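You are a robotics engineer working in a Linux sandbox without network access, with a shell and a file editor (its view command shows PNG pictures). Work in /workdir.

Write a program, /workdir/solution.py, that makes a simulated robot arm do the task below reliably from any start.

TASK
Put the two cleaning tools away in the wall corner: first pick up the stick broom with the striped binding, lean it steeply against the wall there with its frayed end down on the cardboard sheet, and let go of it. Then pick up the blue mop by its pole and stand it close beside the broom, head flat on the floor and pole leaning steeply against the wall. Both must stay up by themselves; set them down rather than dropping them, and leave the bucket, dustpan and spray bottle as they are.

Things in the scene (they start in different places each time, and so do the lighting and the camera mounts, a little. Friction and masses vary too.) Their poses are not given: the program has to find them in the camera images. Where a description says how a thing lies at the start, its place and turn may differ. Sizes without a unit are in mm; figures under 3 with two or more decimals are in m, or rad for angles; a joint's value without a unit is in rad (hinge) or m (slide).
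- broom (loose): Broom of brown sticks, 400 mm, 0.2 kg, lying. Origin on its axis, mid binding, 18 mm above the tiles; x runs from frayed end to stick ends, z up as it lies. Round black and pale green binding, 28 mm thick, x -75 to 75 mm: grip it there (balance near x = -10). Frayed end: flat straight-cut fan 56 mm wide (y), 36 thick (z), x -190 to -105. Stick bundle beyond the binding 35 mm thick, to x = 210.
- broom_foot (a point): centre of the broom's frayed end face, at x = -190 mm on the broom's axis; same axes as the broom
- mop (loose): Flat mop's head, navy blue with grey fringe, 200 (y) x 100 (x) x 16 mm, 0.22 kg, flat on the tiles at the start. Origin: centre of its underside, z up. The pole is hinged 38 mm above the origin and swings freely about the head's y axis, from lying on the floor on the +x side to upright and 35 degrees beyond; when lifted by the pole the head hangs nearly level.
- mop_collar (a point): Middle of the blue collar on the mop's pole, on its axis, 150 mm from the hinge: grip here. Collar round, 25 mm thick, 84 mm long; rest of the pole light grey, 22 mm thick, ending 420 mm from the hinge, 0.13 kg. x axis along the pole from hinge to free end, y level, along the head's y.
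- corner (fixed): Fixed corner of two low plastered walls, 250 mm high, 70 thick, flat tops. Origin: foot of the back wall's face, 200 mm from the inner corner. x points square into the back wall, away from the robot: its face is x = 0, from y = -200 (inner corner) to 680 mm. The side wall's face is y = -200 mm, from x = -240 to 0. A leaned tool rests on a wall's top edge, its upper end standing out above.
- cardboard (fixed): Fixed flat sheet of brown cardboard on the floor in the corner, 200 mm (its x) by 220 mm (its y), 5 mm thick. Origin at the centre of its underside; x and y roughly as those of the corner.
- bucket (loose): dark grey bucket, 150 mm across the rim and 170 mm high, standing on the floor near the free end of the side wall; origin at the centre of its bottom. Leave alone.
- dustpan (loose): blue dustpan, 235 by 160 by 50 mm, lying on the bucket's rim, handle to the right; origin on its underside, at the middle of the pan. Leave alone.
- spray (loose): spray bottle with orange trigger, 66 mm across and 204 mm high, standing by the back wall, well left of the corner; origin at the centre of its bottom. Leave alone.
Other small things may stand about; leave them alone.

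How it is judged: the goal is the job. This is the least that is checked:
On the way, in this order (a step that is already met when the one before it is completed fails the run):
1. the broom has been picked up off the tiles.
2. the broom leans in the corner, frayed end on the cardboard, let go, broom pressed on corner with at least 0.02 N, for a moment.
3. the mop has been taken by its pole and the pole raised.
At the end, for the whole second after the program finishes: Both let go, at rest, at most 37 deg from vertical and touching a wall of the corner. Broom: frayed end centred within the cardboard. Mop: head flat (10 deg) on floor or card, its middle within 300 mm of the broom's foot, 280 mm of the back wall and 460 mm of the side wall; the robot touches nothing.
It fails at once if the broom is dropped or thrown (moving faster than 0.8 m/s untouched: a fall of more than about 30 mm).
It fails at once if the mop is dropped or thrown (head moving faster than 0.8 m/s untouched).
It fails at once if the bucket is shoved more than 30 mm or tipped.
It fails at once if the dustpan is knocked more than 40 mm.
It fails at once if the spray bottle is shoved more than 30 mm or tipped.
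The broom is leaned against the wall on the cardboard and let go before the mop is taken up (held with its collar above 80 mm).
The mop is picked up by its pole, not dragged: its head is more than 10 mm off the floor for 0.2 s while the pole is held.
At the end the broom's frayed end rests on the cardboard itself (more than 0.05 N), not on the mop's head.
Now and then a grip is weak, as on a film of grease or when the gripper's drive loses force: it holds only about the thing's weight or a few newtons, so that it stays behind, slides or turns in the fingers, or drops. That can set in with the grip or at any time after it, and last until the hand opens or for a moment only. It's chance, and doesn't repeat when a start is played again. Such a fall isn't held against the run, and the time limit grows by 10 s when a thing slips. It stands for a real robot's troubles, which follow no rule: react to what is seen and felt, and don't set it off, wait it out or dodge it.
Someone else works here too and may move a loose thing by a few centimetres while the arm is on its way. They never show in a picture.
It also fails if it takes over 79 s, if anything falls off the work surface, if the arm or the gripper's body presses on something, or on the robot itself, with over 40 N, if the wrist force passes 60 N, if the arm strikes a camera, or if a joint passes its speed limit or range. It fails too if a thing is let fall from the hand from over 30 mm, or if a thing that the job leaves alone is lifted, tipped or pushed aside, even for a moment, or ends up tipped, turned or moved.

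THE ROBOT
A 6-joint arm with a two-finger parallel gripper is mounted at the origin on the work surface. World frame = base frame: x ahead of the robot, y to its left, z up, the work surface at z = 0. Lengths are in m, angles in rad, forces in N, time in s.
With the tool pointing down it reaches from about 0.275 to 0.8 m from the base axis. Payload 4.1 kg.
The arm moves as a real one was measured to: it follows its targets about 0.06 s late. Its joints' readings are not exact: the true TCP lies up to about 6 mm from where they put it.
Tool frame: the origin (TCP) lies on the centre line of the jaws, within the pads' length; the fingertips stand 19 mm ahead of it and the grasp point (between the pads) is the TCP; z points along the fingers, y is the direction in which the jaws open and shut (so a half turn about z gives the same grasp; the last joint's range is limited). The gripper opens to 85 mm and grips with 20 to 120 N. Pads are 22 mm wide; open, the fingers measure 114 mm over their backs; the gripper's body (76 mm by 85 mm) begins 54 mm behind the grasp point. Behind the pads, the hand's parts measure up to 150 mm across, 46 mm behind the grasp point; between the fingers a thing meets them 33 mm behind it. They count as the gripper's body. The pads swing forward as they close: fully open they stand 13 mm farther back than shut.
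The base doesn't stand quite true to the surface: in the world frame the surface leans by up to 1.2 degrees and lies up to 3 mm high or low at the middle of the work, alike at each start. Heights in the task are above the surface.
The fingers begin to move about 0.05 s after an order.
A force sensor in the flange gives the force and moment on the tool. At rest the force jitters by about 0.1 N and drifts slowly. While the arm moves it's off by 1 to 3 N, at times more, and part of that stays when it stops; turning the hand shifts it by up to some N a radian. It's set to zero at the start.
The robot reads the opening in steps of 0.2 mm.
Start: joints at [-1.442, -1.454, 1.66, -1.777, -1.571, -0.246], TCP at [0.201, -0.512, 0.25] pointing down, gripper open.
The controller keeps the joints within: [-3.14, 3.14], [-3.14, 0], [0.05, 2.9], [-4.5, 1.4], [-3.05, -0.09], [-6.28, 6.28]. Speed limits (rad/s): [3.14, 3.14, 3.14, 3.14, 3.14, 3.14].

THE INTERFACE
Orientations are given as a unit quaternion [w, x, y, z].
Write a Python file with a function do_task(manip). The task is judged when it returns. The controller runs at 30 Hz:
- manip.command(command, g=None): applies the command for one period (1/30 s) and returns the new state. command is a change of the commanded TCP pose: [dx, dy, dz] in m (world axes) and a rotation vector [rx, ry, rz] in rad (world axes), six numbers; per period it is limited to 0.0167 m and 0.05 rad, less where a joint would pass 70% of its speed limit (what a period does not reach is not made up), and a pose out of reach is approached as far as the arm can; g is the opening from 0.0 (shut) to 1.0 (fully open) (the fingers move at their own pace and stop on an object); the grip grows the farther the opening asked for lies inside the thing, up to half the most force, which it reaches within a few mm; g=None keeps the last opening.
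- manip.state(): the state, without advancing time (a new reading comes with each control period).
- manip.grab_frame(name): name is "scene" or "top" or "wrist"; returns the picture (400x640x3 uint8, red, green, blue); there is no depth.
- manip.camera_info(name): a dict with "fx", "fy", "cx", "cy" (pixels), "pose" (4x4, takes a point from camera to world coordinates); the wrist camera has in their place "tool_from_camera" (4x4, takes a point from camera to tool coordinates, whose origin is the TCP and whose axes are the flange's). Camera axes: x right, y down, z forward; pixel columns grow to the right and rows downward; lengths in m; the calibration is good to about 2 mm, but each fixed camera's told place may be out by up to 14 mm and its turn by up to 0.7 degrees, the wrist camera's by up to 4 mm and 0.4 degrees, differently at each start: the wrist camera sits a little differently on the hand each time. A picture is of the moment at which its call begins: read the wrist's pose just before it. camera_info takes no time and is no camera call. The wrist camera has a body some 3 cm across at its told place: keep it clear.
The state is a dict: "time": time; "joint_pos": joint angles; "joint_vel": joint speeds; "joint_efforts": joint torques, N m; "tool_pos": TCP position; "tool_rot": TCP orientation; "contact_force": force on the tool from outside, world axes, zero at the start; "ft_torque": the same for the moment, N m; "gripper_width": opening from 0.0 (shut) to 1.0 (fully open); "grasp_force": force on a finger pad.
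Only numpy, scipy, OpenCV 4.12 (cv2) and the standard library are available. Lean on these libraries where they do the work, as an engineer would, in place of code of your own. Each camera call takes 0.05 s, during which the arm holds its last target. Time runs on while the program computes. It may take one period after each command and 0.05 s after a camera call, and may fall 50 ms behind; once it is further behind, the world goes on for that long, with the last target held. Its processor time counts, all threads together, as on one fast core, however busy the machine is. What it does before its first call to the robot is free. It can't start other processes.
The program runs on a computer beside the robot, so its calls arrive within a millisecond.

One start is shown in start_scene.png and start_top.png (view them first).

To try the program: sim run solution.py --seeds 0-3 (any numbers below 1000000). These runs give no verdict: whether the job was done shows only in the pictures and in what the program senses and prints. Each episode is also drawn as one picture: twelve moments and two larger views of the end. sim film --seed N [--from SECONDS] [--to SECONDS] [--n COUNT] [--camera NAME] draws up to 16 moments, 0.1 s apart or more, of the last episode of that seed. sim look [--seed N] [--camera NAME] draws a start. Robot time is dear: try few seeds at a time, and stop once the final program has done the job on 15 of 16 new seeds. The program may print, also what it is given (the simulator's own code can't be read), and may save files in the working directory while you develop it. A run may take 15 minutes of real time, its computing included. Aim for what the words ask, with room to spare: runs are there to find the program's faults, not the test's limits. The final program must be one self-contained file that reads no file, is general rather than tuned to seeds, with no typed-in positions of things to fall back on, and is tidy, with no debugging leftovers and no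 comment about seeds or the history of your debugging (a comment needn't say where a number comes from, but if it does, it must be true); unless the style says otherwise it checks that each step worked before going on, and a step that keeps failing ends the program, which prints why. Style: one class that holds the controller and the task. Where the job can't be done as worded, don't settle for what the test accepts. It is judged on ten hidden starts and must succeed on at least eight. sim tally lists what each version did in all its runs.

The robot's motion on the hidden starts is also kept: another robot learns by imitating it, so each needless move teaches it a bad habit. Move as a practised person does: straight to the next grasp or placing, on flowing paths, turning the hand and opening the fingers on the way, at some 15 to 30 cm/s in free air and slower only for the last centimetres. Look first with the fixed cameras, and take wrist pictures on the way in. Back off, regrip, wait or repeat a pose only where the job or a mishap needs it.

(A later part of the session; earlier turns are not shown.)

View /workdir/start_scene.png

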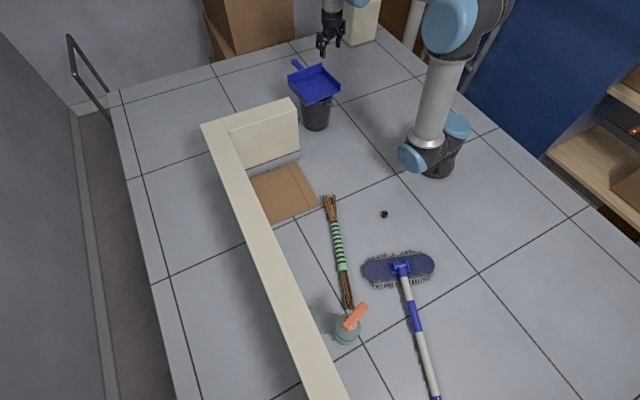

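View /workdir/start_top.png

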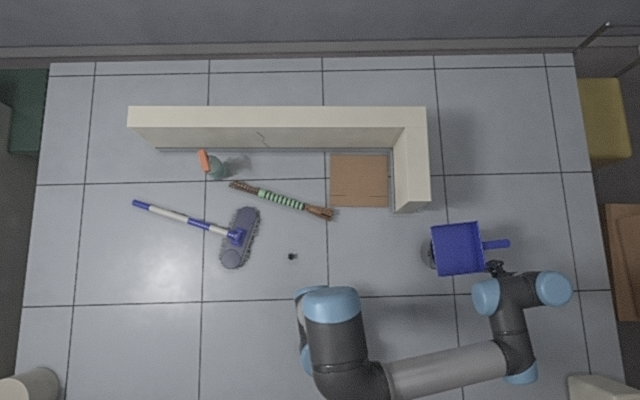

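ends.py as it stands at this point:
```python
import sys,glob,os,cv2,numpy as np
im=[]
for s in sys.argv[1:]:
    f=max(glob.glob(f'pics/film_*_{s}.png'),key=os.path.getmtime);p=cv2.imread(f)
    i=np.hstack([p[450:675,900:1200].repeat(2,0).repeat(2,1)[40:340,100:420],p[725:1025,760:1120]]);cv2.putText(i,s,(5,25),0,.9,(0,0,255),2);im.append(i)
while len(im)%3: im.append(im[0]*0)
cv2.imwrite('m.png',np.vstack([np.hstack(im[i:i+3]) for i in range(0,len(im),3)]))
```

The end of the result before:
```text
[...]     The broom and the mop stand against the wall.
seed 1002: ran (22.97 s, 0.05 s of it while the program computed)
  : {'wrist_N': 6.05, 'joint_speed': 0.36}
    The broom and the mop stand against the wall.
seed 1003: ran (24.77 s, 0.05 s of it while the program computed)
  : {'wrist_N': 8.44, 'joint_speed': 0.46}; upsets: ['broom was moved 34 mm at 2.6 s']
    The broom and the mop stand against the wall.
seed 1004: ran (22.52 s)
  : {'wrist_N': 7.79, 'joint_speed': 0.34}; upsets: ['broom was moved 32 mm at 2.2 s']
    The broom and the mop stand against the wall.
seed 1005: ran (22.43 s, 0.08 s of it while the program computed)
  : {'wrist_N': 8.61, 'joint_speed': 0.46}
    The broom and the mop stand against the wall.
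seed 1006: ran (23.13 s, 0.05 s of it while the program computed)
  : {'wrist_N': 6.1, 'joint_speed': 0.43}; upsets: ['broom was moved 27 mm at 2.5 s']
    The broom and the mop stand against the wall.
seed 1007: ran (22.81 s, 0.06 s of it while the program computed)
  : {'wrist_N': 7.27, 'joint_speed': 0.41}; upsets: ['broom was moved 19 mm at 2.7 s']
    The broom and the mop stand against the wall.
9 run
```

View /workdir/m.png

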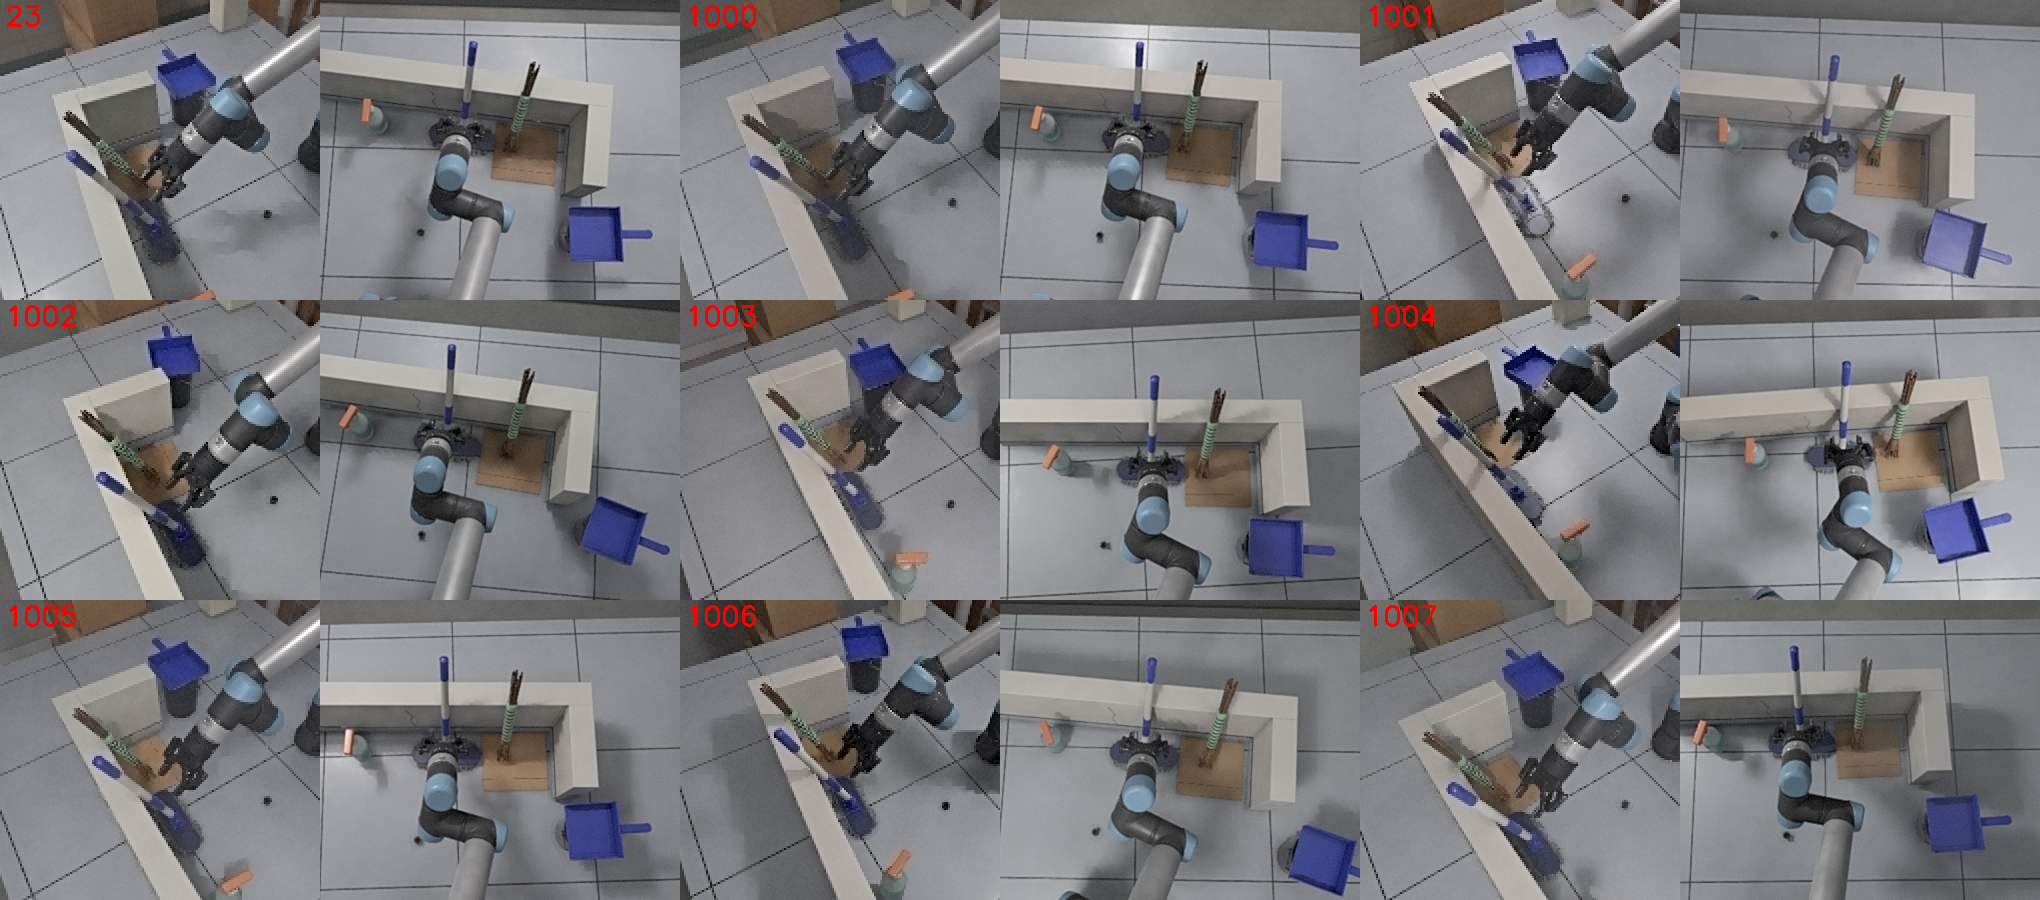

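```bash
cd /workdir && sim film --seed 1000 --from 4.5 --to 9 --n 16 --camera scene; sim run solution.py --seeds 1008-1015 | grep -v -E "drawn|printed"; python3 ends.py 1008 1009 1010 1011 1012 1013 1014 1015
```

```text
picture: /workdir/pics/part_4_1000.png
seed 1008: ran (23.8 s, 0.05 s of it while the program computed)
  peaks (forces smoothed over 0.04 s; joint_speed as a share of its limit): {'wrist_N': 6.37, 'joint_speed': 0.6}; upsets: ['broom was moved 19 mm at 2.7 s']
    The broom and the mop stand against the wall.
seed 1009: ran (24.05 s)
  peaks (forces smoothed over 0.04 s; joint_speed as a share of its limit): {'wrist_N': 6.13, 'joint_speed': 0.41}; upsets: ['broom was moved 32 mm at 2.6 s']
    The broom and the mop stand against the wall.
seed 1010: ran (25.1 s, 0.05 s of it while the program computed)
  peaks (forces smoothed over 0.04 s; joint_speed as a share of its limit): {'wrist_N': 6.68, 'joint_speed': 0.46}
    The broom and the mop stand against the wall.
seed 1011: ran (23.19 s, 0.07 s of it while the program computed)
  peaks (forces smoothed over 0.04 s; joint_speed as a share of its limit): {'wrist_N': 9.05, 'joint_speed': 0.4}; upsets: ['broom was moved 32 mm at 2.5 s']
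    The broom and the mop stand against the wall.
seed 1012: ran (22.38 s)
  peaks (forces smoothed over 0.04 s; joint_speed as a share of its limit): {'wrist_N': 5.88, 'joint_speed': 0.44}
    The broom and the mop stand against the wall.
seed 1013: ran (27.53 s)
  peaks (forces smoothed over 0.04 s; joint_speed as a share of its limit): {'wrist_N': 7.08, 'joint_speed': 0.39}; upsets: ['broom was moved 30 mm at 2.7 s']
    The broom slipped; trying again.
    The broom and the mop stand against the wall.
seed 1014: ran (23.55 s)
  peaks (forces smoothed over 0.04 s; joint_speed as a share of its limit): {'wrist_N': 6.32, 'joint_speed': 0.37}
    The broom and the mop stand against the wall.
seed 1015: ran (23.53 s, 0.05 s of it while the program computed)
  peaks (forces smoothed over 0.04 s; joint_speed as a share of its limit): {'wrist_N': 6.18, 'joint_speed': 0.66}; upsets: ['broom was moved 29 mm at 3.1 s']
    The broom and the mop stand against the wall.
8 run
```

View /workdir/m.png

View /workdir/pics/part_4_1000.png

```bash
cd /workdir && cat solution.py
```

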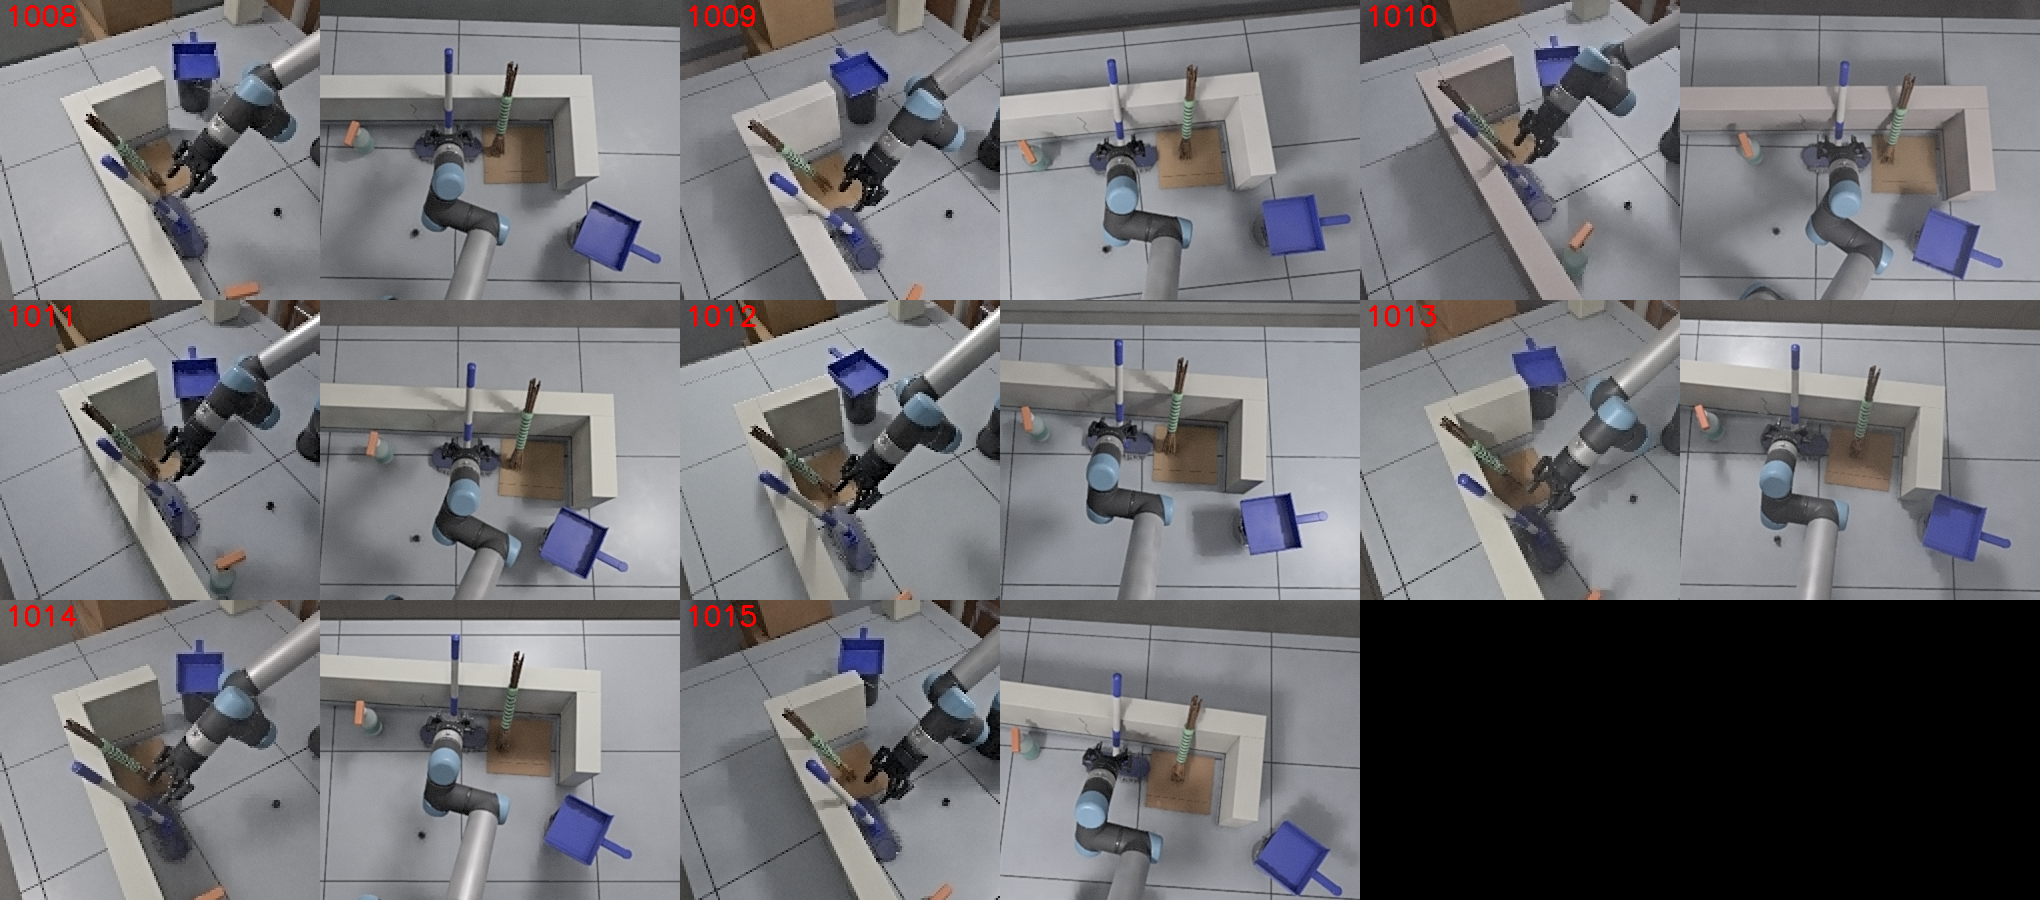

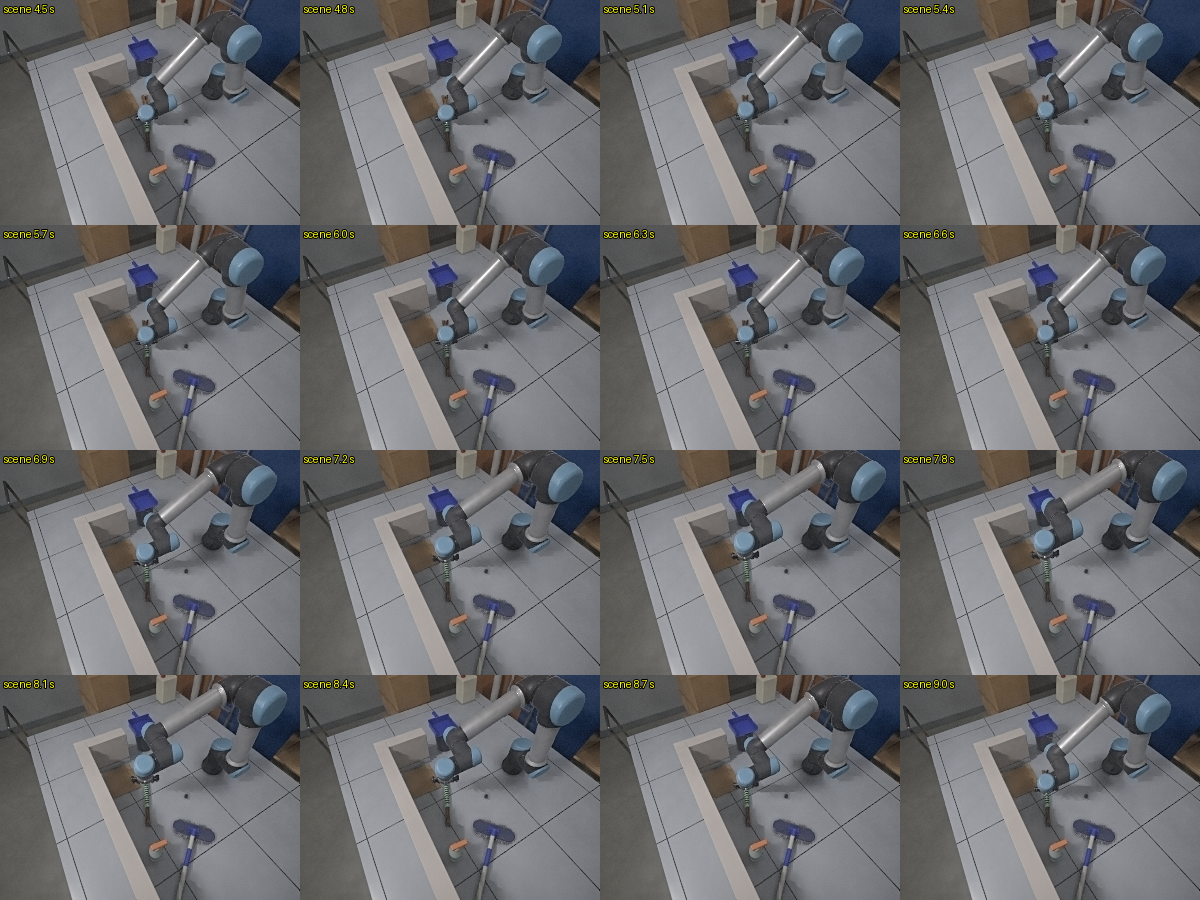

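```text
"""Lean a broom and a mop against the wall in the corner.

Both tools are treated as rods. A rod's pose is (x, y, z, heading, rise): where its foot is (the
broom's frayed end, the mop's hinge), the bearing of its axis and the axis' angle above level.
The jaw axis is always kept level, so the hand's pose is (x, y, z, heading, pitch), where pitch 0
points straight down. A grip is (along, depth, tilt): the TCP's place along the rod and above its
axis, and how far the hand leans towards the rod's upper end.
"""
from itertools import product
from types import SimpleNamespace

import cv2
import numpy as np
from scipy.interpolate import BSpline
from scipy.ndimage import map_coordinates, uniform_filter1d
from scipy.optimize import least_squares
from scipy.signal import find_peaks
from scipy.spatial.distance import cdist
from scipy.spatial.transform import Rotation

DEG = np.pi / 180
PERIOD = 1 / 30
UP = np.array([0.0, 0.0, 1.0])

SPEED, TURN_SPEED = 0.28, 1.15                   # in free air
CREEP, LEAN_SPEED = 0.012, 3.5 * DEG             # while feeling for the floor and for the wall
JAW_SPAN, JAW_OPEN = 0.085, 0.064
MARGIN = 0.035                                   # wanted round the hand and its load
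CARRY_HEIGHT, HOVER = 0.045, 0.009               # of a tool's foot, on the way and on arrival
CARRY_RISE, LEAN_RISE = 74.5 * DEG, 70 * DEG     # of a tool, on arrival and against the wall
GRIP_PLAY = np.array([0.005, 0.004, 3.5 * DEG])  # changes of grip too small to act on
FINE_SEARCH = (0.0007, 0.001, 0.012), (8, 5, 6)  # step sizes and counts in measuring a grip
WEAK_GRIP = 8                                    # force on a pad
FINGER_ROW, PALM_ROW = 245, 342                  # where these begin in the wrist camera's picture
STRIPE_PITCH = 0.0162                            # of the broom's binding
ATTEMPTS = 4
NOT_STANDING = "is not seen to stand"

# The walls as boxes (lowest and highest corner) in the corner's frame.
WALL_HEIGHT = 0.25
WALLS = np.array([[[0.0, -0.27, -1.0], [0.07, 0.68, WALL_HEIGHT]],
                  [[-0.24, -0.27, -1.0], [0.0, -0.20, WALL_HEIGHT]]])
CARD_HALF, CARD_THICKNESS = np.array([0.10, 0.11]), 0.005

# Spheres (x, y, z, radius) that cover fingers, body, wrist and camera, in the tool frame.
HAND = np.array([[0, 0.04, 0, 0.016], [0, -0.04, 0, 0.016],
                 [0, 0.05, -0.046, 0.026], [0, -0.05, -0.046, 0.026],
                 [0, 0, -0.09, 0.046], [0, 0, -0.13, 0.044], [0, 0, -0.17, 0.044],
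                 [0, 0, -0.21, 0.046], [0, 0, -0.26, 0.055], [0.079, -0.01, -0.124, 0.028]])
# The wrist's links: TCP to the fifth axis, on to the fourth, and sideways to the forearm.
WRIST_LINKS, WRIST_RADIUS = (0.254, 0.100, 0.133), 0.05

# Places on a tool are distances from its foot.
#   rest, lying     the foot's height and the rod's rise when the tool lies on the floor
#   heel            from the foot to the edge that the standing tool tips about
#   grips, depth    places to grip, best first, and the TCP's height over the rod's axis
#   top_grip        the highest grip at which the fingertips stay clear of the wall
#   mark, radius    the coloured stretch; bands are where its colour starts and stops in turn
#   faint, strong   thresholds on that colour for the fixed cameras and for the wrist camera
#   pattern, match  strips (colour, from, to, sideways, weight) that identify the tool, and the
#                   score they have to reach
BROOM = SimpleNamespace(
    name="broom", length=0.40, rest=0.018, lying=0.0, heel=0.018,
    grips=(0.19, 0.205, 0.17, 0.15), depth=0.008, top_grip=0.235,
    colour="green", mark=(0.113, 0.282), radius=0.014, faint=0.06, strong=0.11, match=0.8,
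    bands=[0.113, *(0.122 + np.arange(18) * STRIPE_PITCH / 2), 0.282],
    pattern=[("green", 0.125, 0.28, 0, 1.0), ("green", 0.125, 0.28, 0.03, -0.5),
             ("green", 0.125, 0.28, -0.03, -0.5), ("brown", 0.01, 0.10, 0, 0.3),
             ("brown", 0.30, 0.39, 0, 0.3)])
MOP = SimpleNamespace(
    name="mop", length=0.42, rest=0.038, lying=-3.6 * DEG, heel=0.0,
    grips=(0.15, 0.135), depth=0.002, top_grip=0.18,
    colour="blue", mark=(0.108, 0.1935), radius=0.0125, faint=0.2, strong=0.36, match=1.22,
    bands=[0.108, 0.1935],
    pattern=[("blue", 0.115, 0.185, 0, 0.7), ("blue", 0.35, 0.41, 0, 0.5),
             ("blue", 0.0, 0.02, 0, 0.4), ("blue", 0.06, 0.09, 0, -0.6),
             ("blue", 0.21, 0.32, 0, -0.6), ("blue", 0.115, 0.185, 0.03, -0.4),
             ("blue", 0.115, 0.185, -0.03, -0.4)])


class ToolStower:
    """Finds the things, drives the arm and puts the two tools away."""

    def __init__(self, manip):
        self.manip = manip
        self.state = manip.state()
        self.sent_pos = np.array(self.state["tool_pos"])
        self.sent_rot = self.tool_rotation()
        x_axis = self.sent_rot.apply([1, 0, 0])
        self.hand = np.r_[self.sent_pos, np.arctan2(x_axis[1], x_axis[0]), 0.0]
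        self.forces = [np.array(self.state["contact_force"])]
        self.corner = self.card = None    # (x, y, z, yaw); the cardboard's z is that of its top
        self.camera_shift = {}            # corrections to the fixed cameras' told places
        self.obstacles = {}               # name -> spheres
        self.rods = {}                    # tool name -> pose
        self.broom_offset = 0.0           # of the broom's place from the cardboard's middle
        self.grip = None                  # how the tool lies in the hand
        self.grip_bias = None             # what the wrist camera misreads of that

    # ------------------------------------------------------------------ geometry

    @staticmethod
    def frame(heading, rise):
        """Matrices whose columns are a rod's axis, its level side direction and its normal."""
        ch, sh, cr, sr = np.cos(heading), np.sin(heading), np.cos(rise), np.sin(rise)
        rows = [ch * cr, -sh, -ch * sr, sh * cr, ch, -sh * sr, sr, 0 * sr, cr]
        return np.stack(rows, -1).reshape(np.shape(heading) + (3, 3))

    def rod_points(self, rods, local):
        """World positions of points given in the frame of one or many poses."""
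        axes = self.frame(rods[..., 3], rods[..., 4])
        return rods[..., None, :3] + np.asarray(local) @ np.swapaxes(axes, -1, -2)

    def hand_for(self, rods, grip):
        tcp = self.rod_points(rods, [[grip[0], 0, grip[1]]])[..., 0, :]
        return np.concatenate([tcp, rods[..., 3:] - [0, grip[2]]], -1)

    def held_rod(self):
        rod = self.hand + [0, 0, 0, 0, self.grip[2]]
        rod[:3] = self.rod_points(rod, [[-self.grip[0], 0, -self.grip[1]]])[0]
        return rod

    def to_local(self, origin, points):
        return (points - origin[:3]) @ self.frame(origin[3], 0.0)

    def to_world(self, origin, points):
        return origin[:3] + np.asarray(points) @ self.frame(origin[3], 0.0).T

    @staticmethod
    def nearest_turn(angle, reference, period=2 * np.pi):
        return reference + (angle - reference + period / 2) % period - period / 2

    # ------------------------------------------------------------------ pictures

    def look(self, name):
        """Take a picture and split it into colour maps that do not depend on the brightness."""
        info = self.manip.camera_info(name)
        if name == "wrist":
            self.state = self.manip.state()
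            tool = np.eye(4)
            tool[:3, :3], tool[:3, 3] = self.tool_rotation().as_matrix(), self.state["tool_pos"]
            pose = tool @ info["tool_from_camera"]
        else:
            pose = np.array(info["pose"])
        picture = cv2.GaussianBlur(self.manip.grab_frame(name), (3, 3), 0.7)
        channels = cv2.split(picture)
        red, green, blue = (cv2.log(channel.astype(np.float32) + 8) for channel in channels)
        warm, tint = red - blue, green - (red + blue) / 2
        grey = np.abs(warm[::8, ::8]) < 0.15
        warm -= np.median(warm[::8, ::8][grey])
        tint -= np.median(tint[::8, ::8][grey])
        return SimpleNamespace(
            origin=pose[:3, 3] + self.camera_shift.get(name, 0), axes=pose[:3, :3],
            focal=np.array([info["fx"], info["fy"]]), centre=np.array([info["cx"], info["cy"]]),
            picture=picture, bright=cv2.max(cv2.max(channels[0], channels[1]), channels[2]),
            tint=tint, brown=warm, green=tint - np.abs(warm) / 2, blue=-tint - warm / 2)

    @staticmethod
    def project(view, points):
        seen = (points - view.origin) @ view.axes
        return seen[..., :2] / np.maximum(seen[..., 2:], 1e-3) * view.focal + view.centre

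    @staticmethod
    def rays(view, pixels):
        flat = (np.atleast_2d(pixels) - view.centre) / view.focal
        rays = np.c_[flat, np.ones(len(flat))] @ view.axes.T
        return rays / np.linalg.norm(rays, axis=1, keepdims=True)

    def on_plane(self, view, pixels, height):
        rays = self.rays(view, pixels)
        return view.origin + rays * ((height - view.origin[2]) / rays[:, 2])[:, None]

    @staticmethod
    def sample(image, pixels):
        return map_coordinates(image, [pixels[..., 1], pixels[..., 0]], order=1)

    @staticmethod
    def blobs(mask, least, close=(1, 1)):
        """Pixel lists of a mask's parts, largest first, after closing its gaps."""
        kernel = np.ones(close, np.uint8)
        mask = cv2.morphologyEx(mask.astype(np.uint8), cv2.MORPH_CLOSE, kernel)
        _, labels, stats, _ = cv2.connectedComponentsWithStats(mask)
        found = []
        for label in 1 + np.argsort(-stats[1:, 4]):
            x, y, width, height, area = stats[label]
            if area < least:
                break
            found.append(np.argwhere(labels[y:y + height, x:x + width] == label)[:, ::-1] + [x, y])
        return found

    @staticmethod
    def card_mask(view, level):
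        """The broad brown parts of a picture, which leaves out the broom's sticks."""
        return cv2.morphologyEx((view.brown > level).astype(np.uint8), cv2.MORPH_OPEN,
                                cv2.getStructuringElement(cv2.MORPH_ELLIPSE, (19, 19)))

    def card_outline(self, view, guess):
        """Rays (origin, direction) through the places where the cardboard borders on tiles."""
        inner = self.to_world(guess, [[x, y, 0] for x, y in product((-0.06, 0, 0.06), repeat=2)])
        level = self.sample(view.brown, self.project(view, inner)).max()
        mask = self.card_mask(view, np.clip(level / 2, 0.17, 0.3))
        contours, _ = cv2.findContours(mask, cv2.RETR_EXTERNAL, cv2.CHAIN_APPROX_NONE)
        pixels = np.vstack([np.zeros((0, 2), int)] + [contour[::4, 0] for contour in contours])
        hidden = np.pad(((view.bright < 45) | (view.blue > 0.2))[1:-1, 1:-1], 1, constant_values=1)
        hidden = cv2.dilate(hidden.astype(np.uint8), np.ones((9, 9), np.uint8))
        pixels = pixels[hidden[pixels[:, 1], pixels[:, 0]] == 0]
        local = self.to_local(guess, self.on_plane(view, pixels, guess[2]))
        rays = self.rays(view, pixels)[np.all(np.abs(local[:, :2]) < CARD_HALF + 0.045, axis=1)]
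        return np.c_[np.broadcast_to(view.origin, rays.shape), rays]

    def fit_card(self, outline, guess, spread):
        """The cardboard's pose that best explains the outline; spread is the guess's doubt."""
        def misfit(card, scale):
            reach = (card[2] - outline[:, 2]) / outline[:, 5]
            local = self.to_local(card, outline[:, :3] + outline[:, 3:] * reach[:, None])
            edge = (np.abs(local[:, :2]) - CARD_HALF).max(axis=1)
            return np.r_[np.arctan(edge / scale) * scale / 0.004, (card - guess) / spread]

        card = guess
        for scale in (0.02, 0.003):
            card = least_squares(misfit, card, args=(scale,), method="lm", ftol=1e-4).x
        return card

    def find_card(self, view):
        for blob in self.blobs(self.card_mask(view, 0.22), 1000):
            points = self.on_plane(view, blob, CARD_THICKNESS)[:, :2].astype(np.float32)
            centre, size, angle = cv2.minAreaRect(points)
            if np.abs(np.sort(size) - 2 * CARD_HALF).max() < 0.06 and np.hypot(*centre) < 0.9:
                card = np.r_[centre, CARD_THICKNESS, self.nearest_turn(angle * DEG, 0, np.pi / 2)]
                return self.fit_card(self.card_outline(view, card), card, [0.05, 0.05, 1e-4, 0.1])
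        raise RuntimeError("the cardboard is not to be seen")

    def find_corner(self, view):
        """Find the outer edges of the wall tops, searching outwards from the cardboard."""
        plaster = np.clip(view.brown + view.tint / 2, -0.02, 0.12)

        def contrast(yaw, edge, outward):
            origin = np.r_[self.card[:2], WALL_HEIGHT, yaw]
            inside, outside = (self.sample(plaster, self.project(view, self.to_world(origin, side)))
                               for side in (edge[:, :, None] - outward, edge[:, :, None] + outward))
            return (inside - outside).mean(axis=(1, 2))

        offsets, band = np.arange(0.15, 0.29, 0.002), np.array([0.002, 0.005, 0.009])[:, None]
        back = np.array([[[x, y, 0] for y in np.linspace(-0.15, 0.65, 30)] for x in offsets])
        side = np.array([[[x, -y, 0] for x in np.linspace(-0.05, 0.15, 15)] for y in offsets])
        yaws = self.card[3] + np.arange(-7, 7, 0.4) * DEG
        scores = np.array([contrast(yaw, back, band * [1, 0, 0]) for yaw in yaws])
        best_yaw, best_back = np.unravel_index(scores.argmax(), scores.shape)
        side_scores = contrast(yaws[best_yaw], side, band * [0, -1, 0])
        if min(scores.max(), side_scores.max()) < 0.015:
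            raise RuntimeError("the walls are not to be seen")
        outer = np.array([offsets[best_back], -offsets[side_scores.argmax()], 0])
        origin = np.r_[self.card[:2], 0, yaws[best_yaw]]
        return np.r_[self.to_world(origin, outer - [WALLS[0, 1, 0], WALLS[0, 0, 1], 0]), origin[3]]

    def find_spray(self, view):
        """Cover the spray bottle with spheres, going by its orange trigger."""
        for blob in self.blobs((view.brown > 0.25) & (view.tint < -0.02) & (view.bright > 90), 40):
            trigger = self.on_plane(view, blob, 0.2)
            x, y, _ = self.to_local(self.corner, trigger.mean(axis=0))
            if len(blob) < 500 and -0.2 < x < 0 and 0.25 < y < 0.75:
                body = [[*trigger.mean(axis=0)[:2], z, 0.042] for z in (0.03, 0.07, 0.11, 0.15)]
                trigger = trigger[::len(blob) // 15] - 0.012 * UP
                self.obstacles["spray"] = np.r_[body, np.c_[trigger, np.full(len(trigger), 0.016)]]
                return
        raise RuntimeError("the spray bottle is not to be seen")

    def find_clutter(self, view):
        """Cover the dustpan, the bucket below it and any small dark things with spheres."""
        for blob in self.blobs(view.blue > 0.12, 900):
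            pan = self.on_plane(view, blob[np.all(blob % 7 == 0, axis=1)], 0.2)
            from_wall_end = self.to_local(self.corner, pan.mean(axis=0))[:2] - WALLS[1, 0, :2]
            if np.linalg.norm(from_wall_end) < 0.42:
                bucket = [[*pan.mean(axis=0)[:2], z, 0.1] for z in (0.03, 0.11)]
< truncated lines 275-753 >
...[4])[:, 2]
        path = self.plan_reach(tool, self.hand_for(expected, self.grip), normal,
                               self.way_back(0.08 if leaving else 0.01))
        path = self.pace(path, path)
        arc, last = self.travelled(path[:, :3]), len(path) - 1
        card_look, looks, sighted = self.best_card_view(path), [0.19, 0.115, 0.055], False
        # The planned path is followed with a shift that drifts towards the latest sighting.
        index, rate, shift, drift = 0.0, 1.0, np.zeros(5), np.zeros(5)
        most_drift = np.array([0.004, 0.004, 0.004, 0.016, 0.016])
        while True:
            to_go = arc[-1] - arc[int(index)]
            if "top" not in self.camera_shift and index >= card_look and not sighted:
                self.register()
                card_look += 8
            elif looks and to_go < looks[0]:
                looks.pop(0)
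                sighted |= self.track(tool, expected) and len(looks) < 2
                if not looks and not sighted:
                    return False
            error = self.hand_for(self.rods[tool.name], self.grip) - path[-1] - shift
            off = max(np.linalg.norm(error[:3]), 0.05 * np.linalg.norm(error[3:]))
            if index == last and off < 0.001:
                return True
            drift += 0.5 * (np.clip(0.2 * error, -most_drift, most_drift) - drift)
            shift += drift
            rate += 0.4 * (float(to_go > 0.07 or off < 0.01) - rate)   # line up before going in
            index = min(index + rate, last)
            planned = [np.interp(index, np.arange(last + 1), column) for column in path.T]
            self.step(planned + shift, JAW_OPEN)
            if to_go < 0.15 and np.linalg.norm(self.forces[-1] - self.usual_force()) > 10:
                self.step(self.hand + np.r_[0.012 * normal, 0, 0])
                return False

    def track(self, tool, expected):
        """Update a tool's pose from a wrist picture, and the grip if the tool has been moved."""
        known = self.rods[tool.name]
        guess = np.r_[known[:2], expected[2], known[3], expected[4]]
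        seen = self.sight(tool, self.look("wrist"), guess)
        if seen is None:
            return False
        moved = self.hand_for(seen, self.grip) - self.hand_for(known, self.grip)
        if np.linalg.norm(moved[:3]) > 0.015:
            self.grip = self.choose_grip(tool, seen)
        self.note(tool, seen)
        return True

    def grasp(self, tool):
        """Close on the tool; true if it is between the pads as planned."""
        self.close()
        if self.holding() and self.state["grasp_force"] < WEAK_GRIP:
            self.let_go()
            self.close()
        self.resync()
        if abs(self.width() - 2 * tool.radius) > 0.005:
            return False
        # The tool has not been lifted yet, so only its place along the fingers can be news.
        match = self.grip_matcher(tool)
        slid, quality = match(self.grip, (0.001, 0, 0), (25, 0, 0))
        if abs(slid[0] - self.grip[0]) > 0.008:
            self.grip = slid
        self.grip_bias = match(self.grip, *FINE_SEARCH)[0] - self.grip
        return quality > 0.5 and self.grip[0] < tool.top_grip

    def grip_matcher(self, tool):
        """Take a wrist picture; return a search for the grip that best explains its colours."""
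        view = self.look("wrist")
        tool_axes, tcp = self.tool_rotation().as_matrix(), self.state["tool_pos"]

        def pixels(grips, stations):
            along, depth, tilt = (grips[:, [column]] for column in range(3))
            ahead, deep = stations - along, depth - tool.radius
            x = ahead * np.cos(tilt) + deep * np.sin(tilt)
            z = deep * np.cos(tilt) - ahead * np.sin(tilt)
            return self.project(view, tcp + np.stack([x, 0 * x, z], -1) @ tool_axes.T)

        # The jaws keep the rod on one line of the picture, however it slides or turns.
        rows = np.arange(PALM_ROW)
        line = pixels(self.grip[None], self.grip[0] + np.array([-0.04, 0.06]))[0]
        columns = np.polyval(np.polyfit(line[:, 1], line[:, 0], 1), rows)
        band = columns[:, None] + np.outer(np.linspace(22, 6, PALM_ROW), np.linspace(-1, 1, 7))
        band = np.clip(band.round().astype(int), 0, view.bright.shape[1] - 1)
        colour = getattr(view, tool.colour)[rows[:, None], band].mean(axis=1)
        coloured = np.clip(colour / 0.09 - 1, -1, 1)
        if tool is BROOM:
            coloured[FINGER_ROW:] *= 0.2  # between the fingers the stripes run together
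        summed = np.r_[0, np.cumsum(coloured)]
        signs = np.resize([1, -1], len(tool.bands))

        def match(centre, steps, counts):
            ranges = (np.arange(-count, count + 1) * step for step, count in zip(steps, counts))
            grips = centre + np.stack(np.meshgrid(*ranges), -1).reshape(-1, 3)
            edges = pixels(grips, np.array(tool.bands))[..., 1] + 0.5
            scores = np.interp(edges, np.arange(len(summed)), summed) @ signs
            scores *= grips[:, 2] < 48 * DEG    # the gripper's body stops a further turn
            scores -= np.linalg.norm((grips - self.grip) / [0.03, 0.004, 0.15], axis=1)
            return grips[scores.argmax()], scores.max() / max(np.maximum(coloured, 0).sum(), 20)

        return match

    def seen_grip(self, tool):
        """How the tool lies in the hand now, or None if that cannot be made out."""
        if not self.holding():
            return None
        match = self.grip_matcher(tool)
        # A rod slides towards its foot, if at all, so the coarse search looks mostly that way.
        rough, _ = match(self.grip + [0.05, 0.004, 0.1], (0.0025, 0.004, 0.05), (24, 3, 8))
        grip, quality = max((match(centre, *FINE_SEARCH) for centre in (rough, self.grip)),
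                            key=lambda found: found[1])
        return grip - self.grip_bias if quality > 0.5 else None

    # ------------------------------------------------------------------ carrying and setting down

    def holding(self):
        return self.width() > 0.012

    def carry(self, tool):
        """Raise the tool and bring its foot just over its place, but stop if it slips."""
        rods = self.plan_carry(tool)
        hands = self.hand_for(self.pace(rods, self.hand_for(rods, self.grip)), self.grip)
        looks = list((np.array([0.22, 0.47, 0.72]) * len(hands)).astype(int))
        width = self.width()
        for index, hand in enumerate(hands):
            self.step(hand)
            changes = np.array(self.forces[-2:]) - self.usual_force()
            lifted = index > 12           # until then the floor's push is still fading
            bumped = changes[-1, 2] > 8 or (lifted and np.linalg.norm(changes[-1]) > 14)
            if bumped or self.state["grasp_force"] < WEAK_GRIP or not self.holding():
                self.stop_short()
                return
            # A slipping tool changes the opening, or takes its weight off the hand.
            felt = abs(self.width() - width) > 0.0015 or (lifted and changes[:, 2].min() > 2.2)
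            if felt and not any(0 <= look - index < 3 for look in looks):
                looks += [index, index + 3]
            if index in looks:
                width, seen = self.width(), self.seen_grip(tool)
                if seen is None or np.any(np.abs(seen - self.grip) > 2 * GRIP_PLAY):
                    self.stop_short()
                    return

    def over_its_place(self, tool):
        """Whether the held tool can be stood up from here; makes up for a small slip."""
        seen = self.seen_grip(tool)
        if seen is None:
            return False
        if np.any(np.abs(seen - self.grip) > GRIP_PLAY):
            self.grip = seen
        hover = self.stand_pose(tool) + [0, 0, HOVER, 0, 0]
        if seen[0] > tool.top_grip or np.linalg.norm((self.held_rod() - hover)[:2]) > 0.04:
            return False
        goal = self.hand_for(hover, self.grip)
        goal[2] = max(goal[2], self.hand[2])
        return np.linalg.norm(goal - self.hand) < 0.003 or self.move(goal, 0.05)

    def set_down(self, tool):
        """Lower the tool until its foot is felt to stand."""
        usual = self.usual_force()
        lowest = self.hand_for(self.stand_pose(tool), self.grip)[2] - 0.025
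        while self.hand[2] > lowest and self.holding():
            self.step(self.hand - [0, 0, CREEP * PERIOD, 0, 0])
            if self.forces[-1][2] - usual[2] > 1.5:
                self.stop_short()
                return True
        return False

    def lean(self, tool):
        """Tip the standing tool about its foot until it is felt to meet the wall."""
        rod = self.held_rod()
        heel = self.rod_points(rod, [[0, 0, -tool.heel]])[0]
        wall_normal = -self.frame(self.corner[3], 0.0)[:, 0]
        usual = self.usual_force()
        while rod[4] > LEAN_RISE - 5 * DEG and self.holding():
            force = self.forces[-1] - usual
            if force @ wall_normal > 2.0 and force[2] < force @ wall_normal:
                self.stop_short()
                break
            heel[2] += 0.0002 * (force[2] > 3)
            rod[4] -= (LEAN_SPEED + 4 * max(rod[4] - LEAN_RISE - 3 * DEG, 0)) * PERIOD
            rod[:3] = heel + tool.heel * self.frame(rod[3], rod[4])[:, 2]
            self.step(self.hand_for(rod, self.grip))
        self.note(tool, rod)

    def lay_down(self, tool):
        """Put a tool that has slipped in the fingers back on the floor."""
        seen = self.seen_grip(tool)
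        if seen is not None:
            self.grip = seen
        elif self.held_rod()[4] > 30 * DEG:
            # Its coloured stretch has left the picture, so it has slid down onto its foot.
            foot = self.held_rod()
            slide = (foot[2] - self.corner[2] - tool.rest + tool.heel) / np.sin(foot[4])
            self.grip[0] += max(slide, 0)
        hands = self.hand_for(self.plan_lay_down(tool), self.grip)
        hands[:, 2] = np.maximum(hands[:, 2], self.corner[2] + 0.03)
        usual, give = self.usual_force(), 0.0
        for hand in self.pace(hands, hands, 0.7 * SPEED, landing=True):
            if not self.holding():
                break
            # Yield upwards when the foot is pressed against the floor.
            excess = self.forces[-1][2] - usual[2] - 10
            give = max(give + np.clip(0.0002 * excess, -0.001, 0.004), 0)
            self.step(hand + [0, 0, give, 0, 0])
            nearly_down = self.hand[2] < hands[-1, 2] + 0.025
            if nearly_down and self.forces[-1][2] - self.usual_force()[2] > 5:
                self.stop_short()
                break

    # ------------------------------------------------------------------ the task

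    def stands(self, tool, rod):
        """Whether a pose is that of a tool leaning in its place."""
        middle = [[tool.length / 2, 0, 0]]
        off = self.rod_points(rod, middle) - self.rod_points(self.stand_pose(tool), middle)
        on_card = np.all(np.abs(self.to_local(self.card, rod[:3])[:2]) < CARD_HALF)
        return rod[4] > 55 * DEG and np.linalg.norm(off) < 0.07 and (on_card or tool is MOP)

    def broom_has_fallen(self):
        rod = self.find_tool(BROOM, self.fixed_views(), self.rods[BROOM.name])
        return rod is not None and not self.stands(BROOM, rod)

    def back_off(self, distance):
        self.move(self.hand + np.r_[self.way_back(distance), 0, 0])

    def find_again(self, tool):
        """After a mishap, draw back and find where the tool has come to rest."""
        self.back_off(0.17)
        self.resync()
        view, last = self.look("wrist"), self.rods[tool.name]
        flat = np.r_[last[:2], self.corner[2] + tool.rest, last[3], tool.lying]
        rod = self.sight(tool, view, flat)
        if (rod is None or self.pattern_score(tool, view, rod[None])[0] < 0.75 * tool.match
                or abs(rod[2] - flat[2]) > 0.015):
            rod = self.find_tool(tool, self.fixed_views(), last)
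        if rod is None:
            # The arm may be hiding it: swing to the other side of the floor and look again.
            bearing = -0.7 if last[1] > 0 else 0.7
            aside = np.array([0.4 * np.cos(bearing), 0.4 * np.sin(bearing), 0.4, bearing, 0])
            path = self.plan_reach(tool, aside, 0.01 * UP, 0.1 * UP)
            for hand in self.pace(path, path):
                self.step(hand)
            rod = self.find_tool(tool, self.fixed_views(), last)
        if rod is None:
            raise RuntimeError(f"the {tool.name} cannot be found again")
        self.note(tool, rod)

    def put_away(self, tool, leaving):
        """One try at a tool, up to letting go; returns (tool, what is wrong) or None."""
        if not self.reach(tool, leaving):
            return tool, "is not where it was expected"
        if not self.grasp(tool):
            return tool, "was not gripped"
        if tool is MOP and self.broom_has_fallen():
            return BROOM, NOT_STANDING
        self.carry(tool)
        if not (self.over_its_place(tool) and self.set_down(tool)):
            if self.holding():
                self.lay_down(tool)
            self.note(tool, self.held_rod())
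            return tool, "slipped"
        self.lean(tool)
        return None

    def final_check(self):
        """Draw back from the last tool and see that both stand; returns like put_away."""
        self.back_off(0.08)
        if self.broom_has_fallen():
            return BROOM, NOT_STANDING
        mop = self.sight(MOP, self.look("wrist"), self.rods[MOP.name])
        if mop is None:
            mop = self.find_tool(MOP, self.fixed_views(), self.rods[MOP.name])
        if mop is None or not self.stands(MOP, mop):
            return MOP, NOT_STANDING
        return None

    def run(self):
        self.survey()
        to_do = [BROOM, MOP]
        mishaps = {BROOM.name: 0, MOP.name: 0}
        trouble = None
        while to_do:
            trouble = self.put_away(to_do[0], leaving=trouble is None)
            self.let_go()
            if trouble is None:
                to_do.pop(0)
                trouble = None if to_do else self.final_check()
            if trouble is not None:
                tool, reason = trouble
                mishaps[tool.name] += 1
                if mishaps[tool.name] == ATTEMPTS:
                    self.back_off(0.1)
                    raise RuntimeError(f"the {tool.name} {reason}, and it has failed too often")
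                print(f"The {tool.name} {reason}; trying again.")
                to_do = [tool] + [other for other in to_do if other is not tool]
                self.find_again(tool)
                if reason == NOT_STANDING and self.stands(tool, self.rods[tool.name]):
                    to_do.remove(tool)
        print("The broom and the mop stand against the wall.")


def do_task(manip):
    try:
        ToolStower(manip).run()
    except RuntimeError as reason:
        print(f"Giving up: {reason}.")
```

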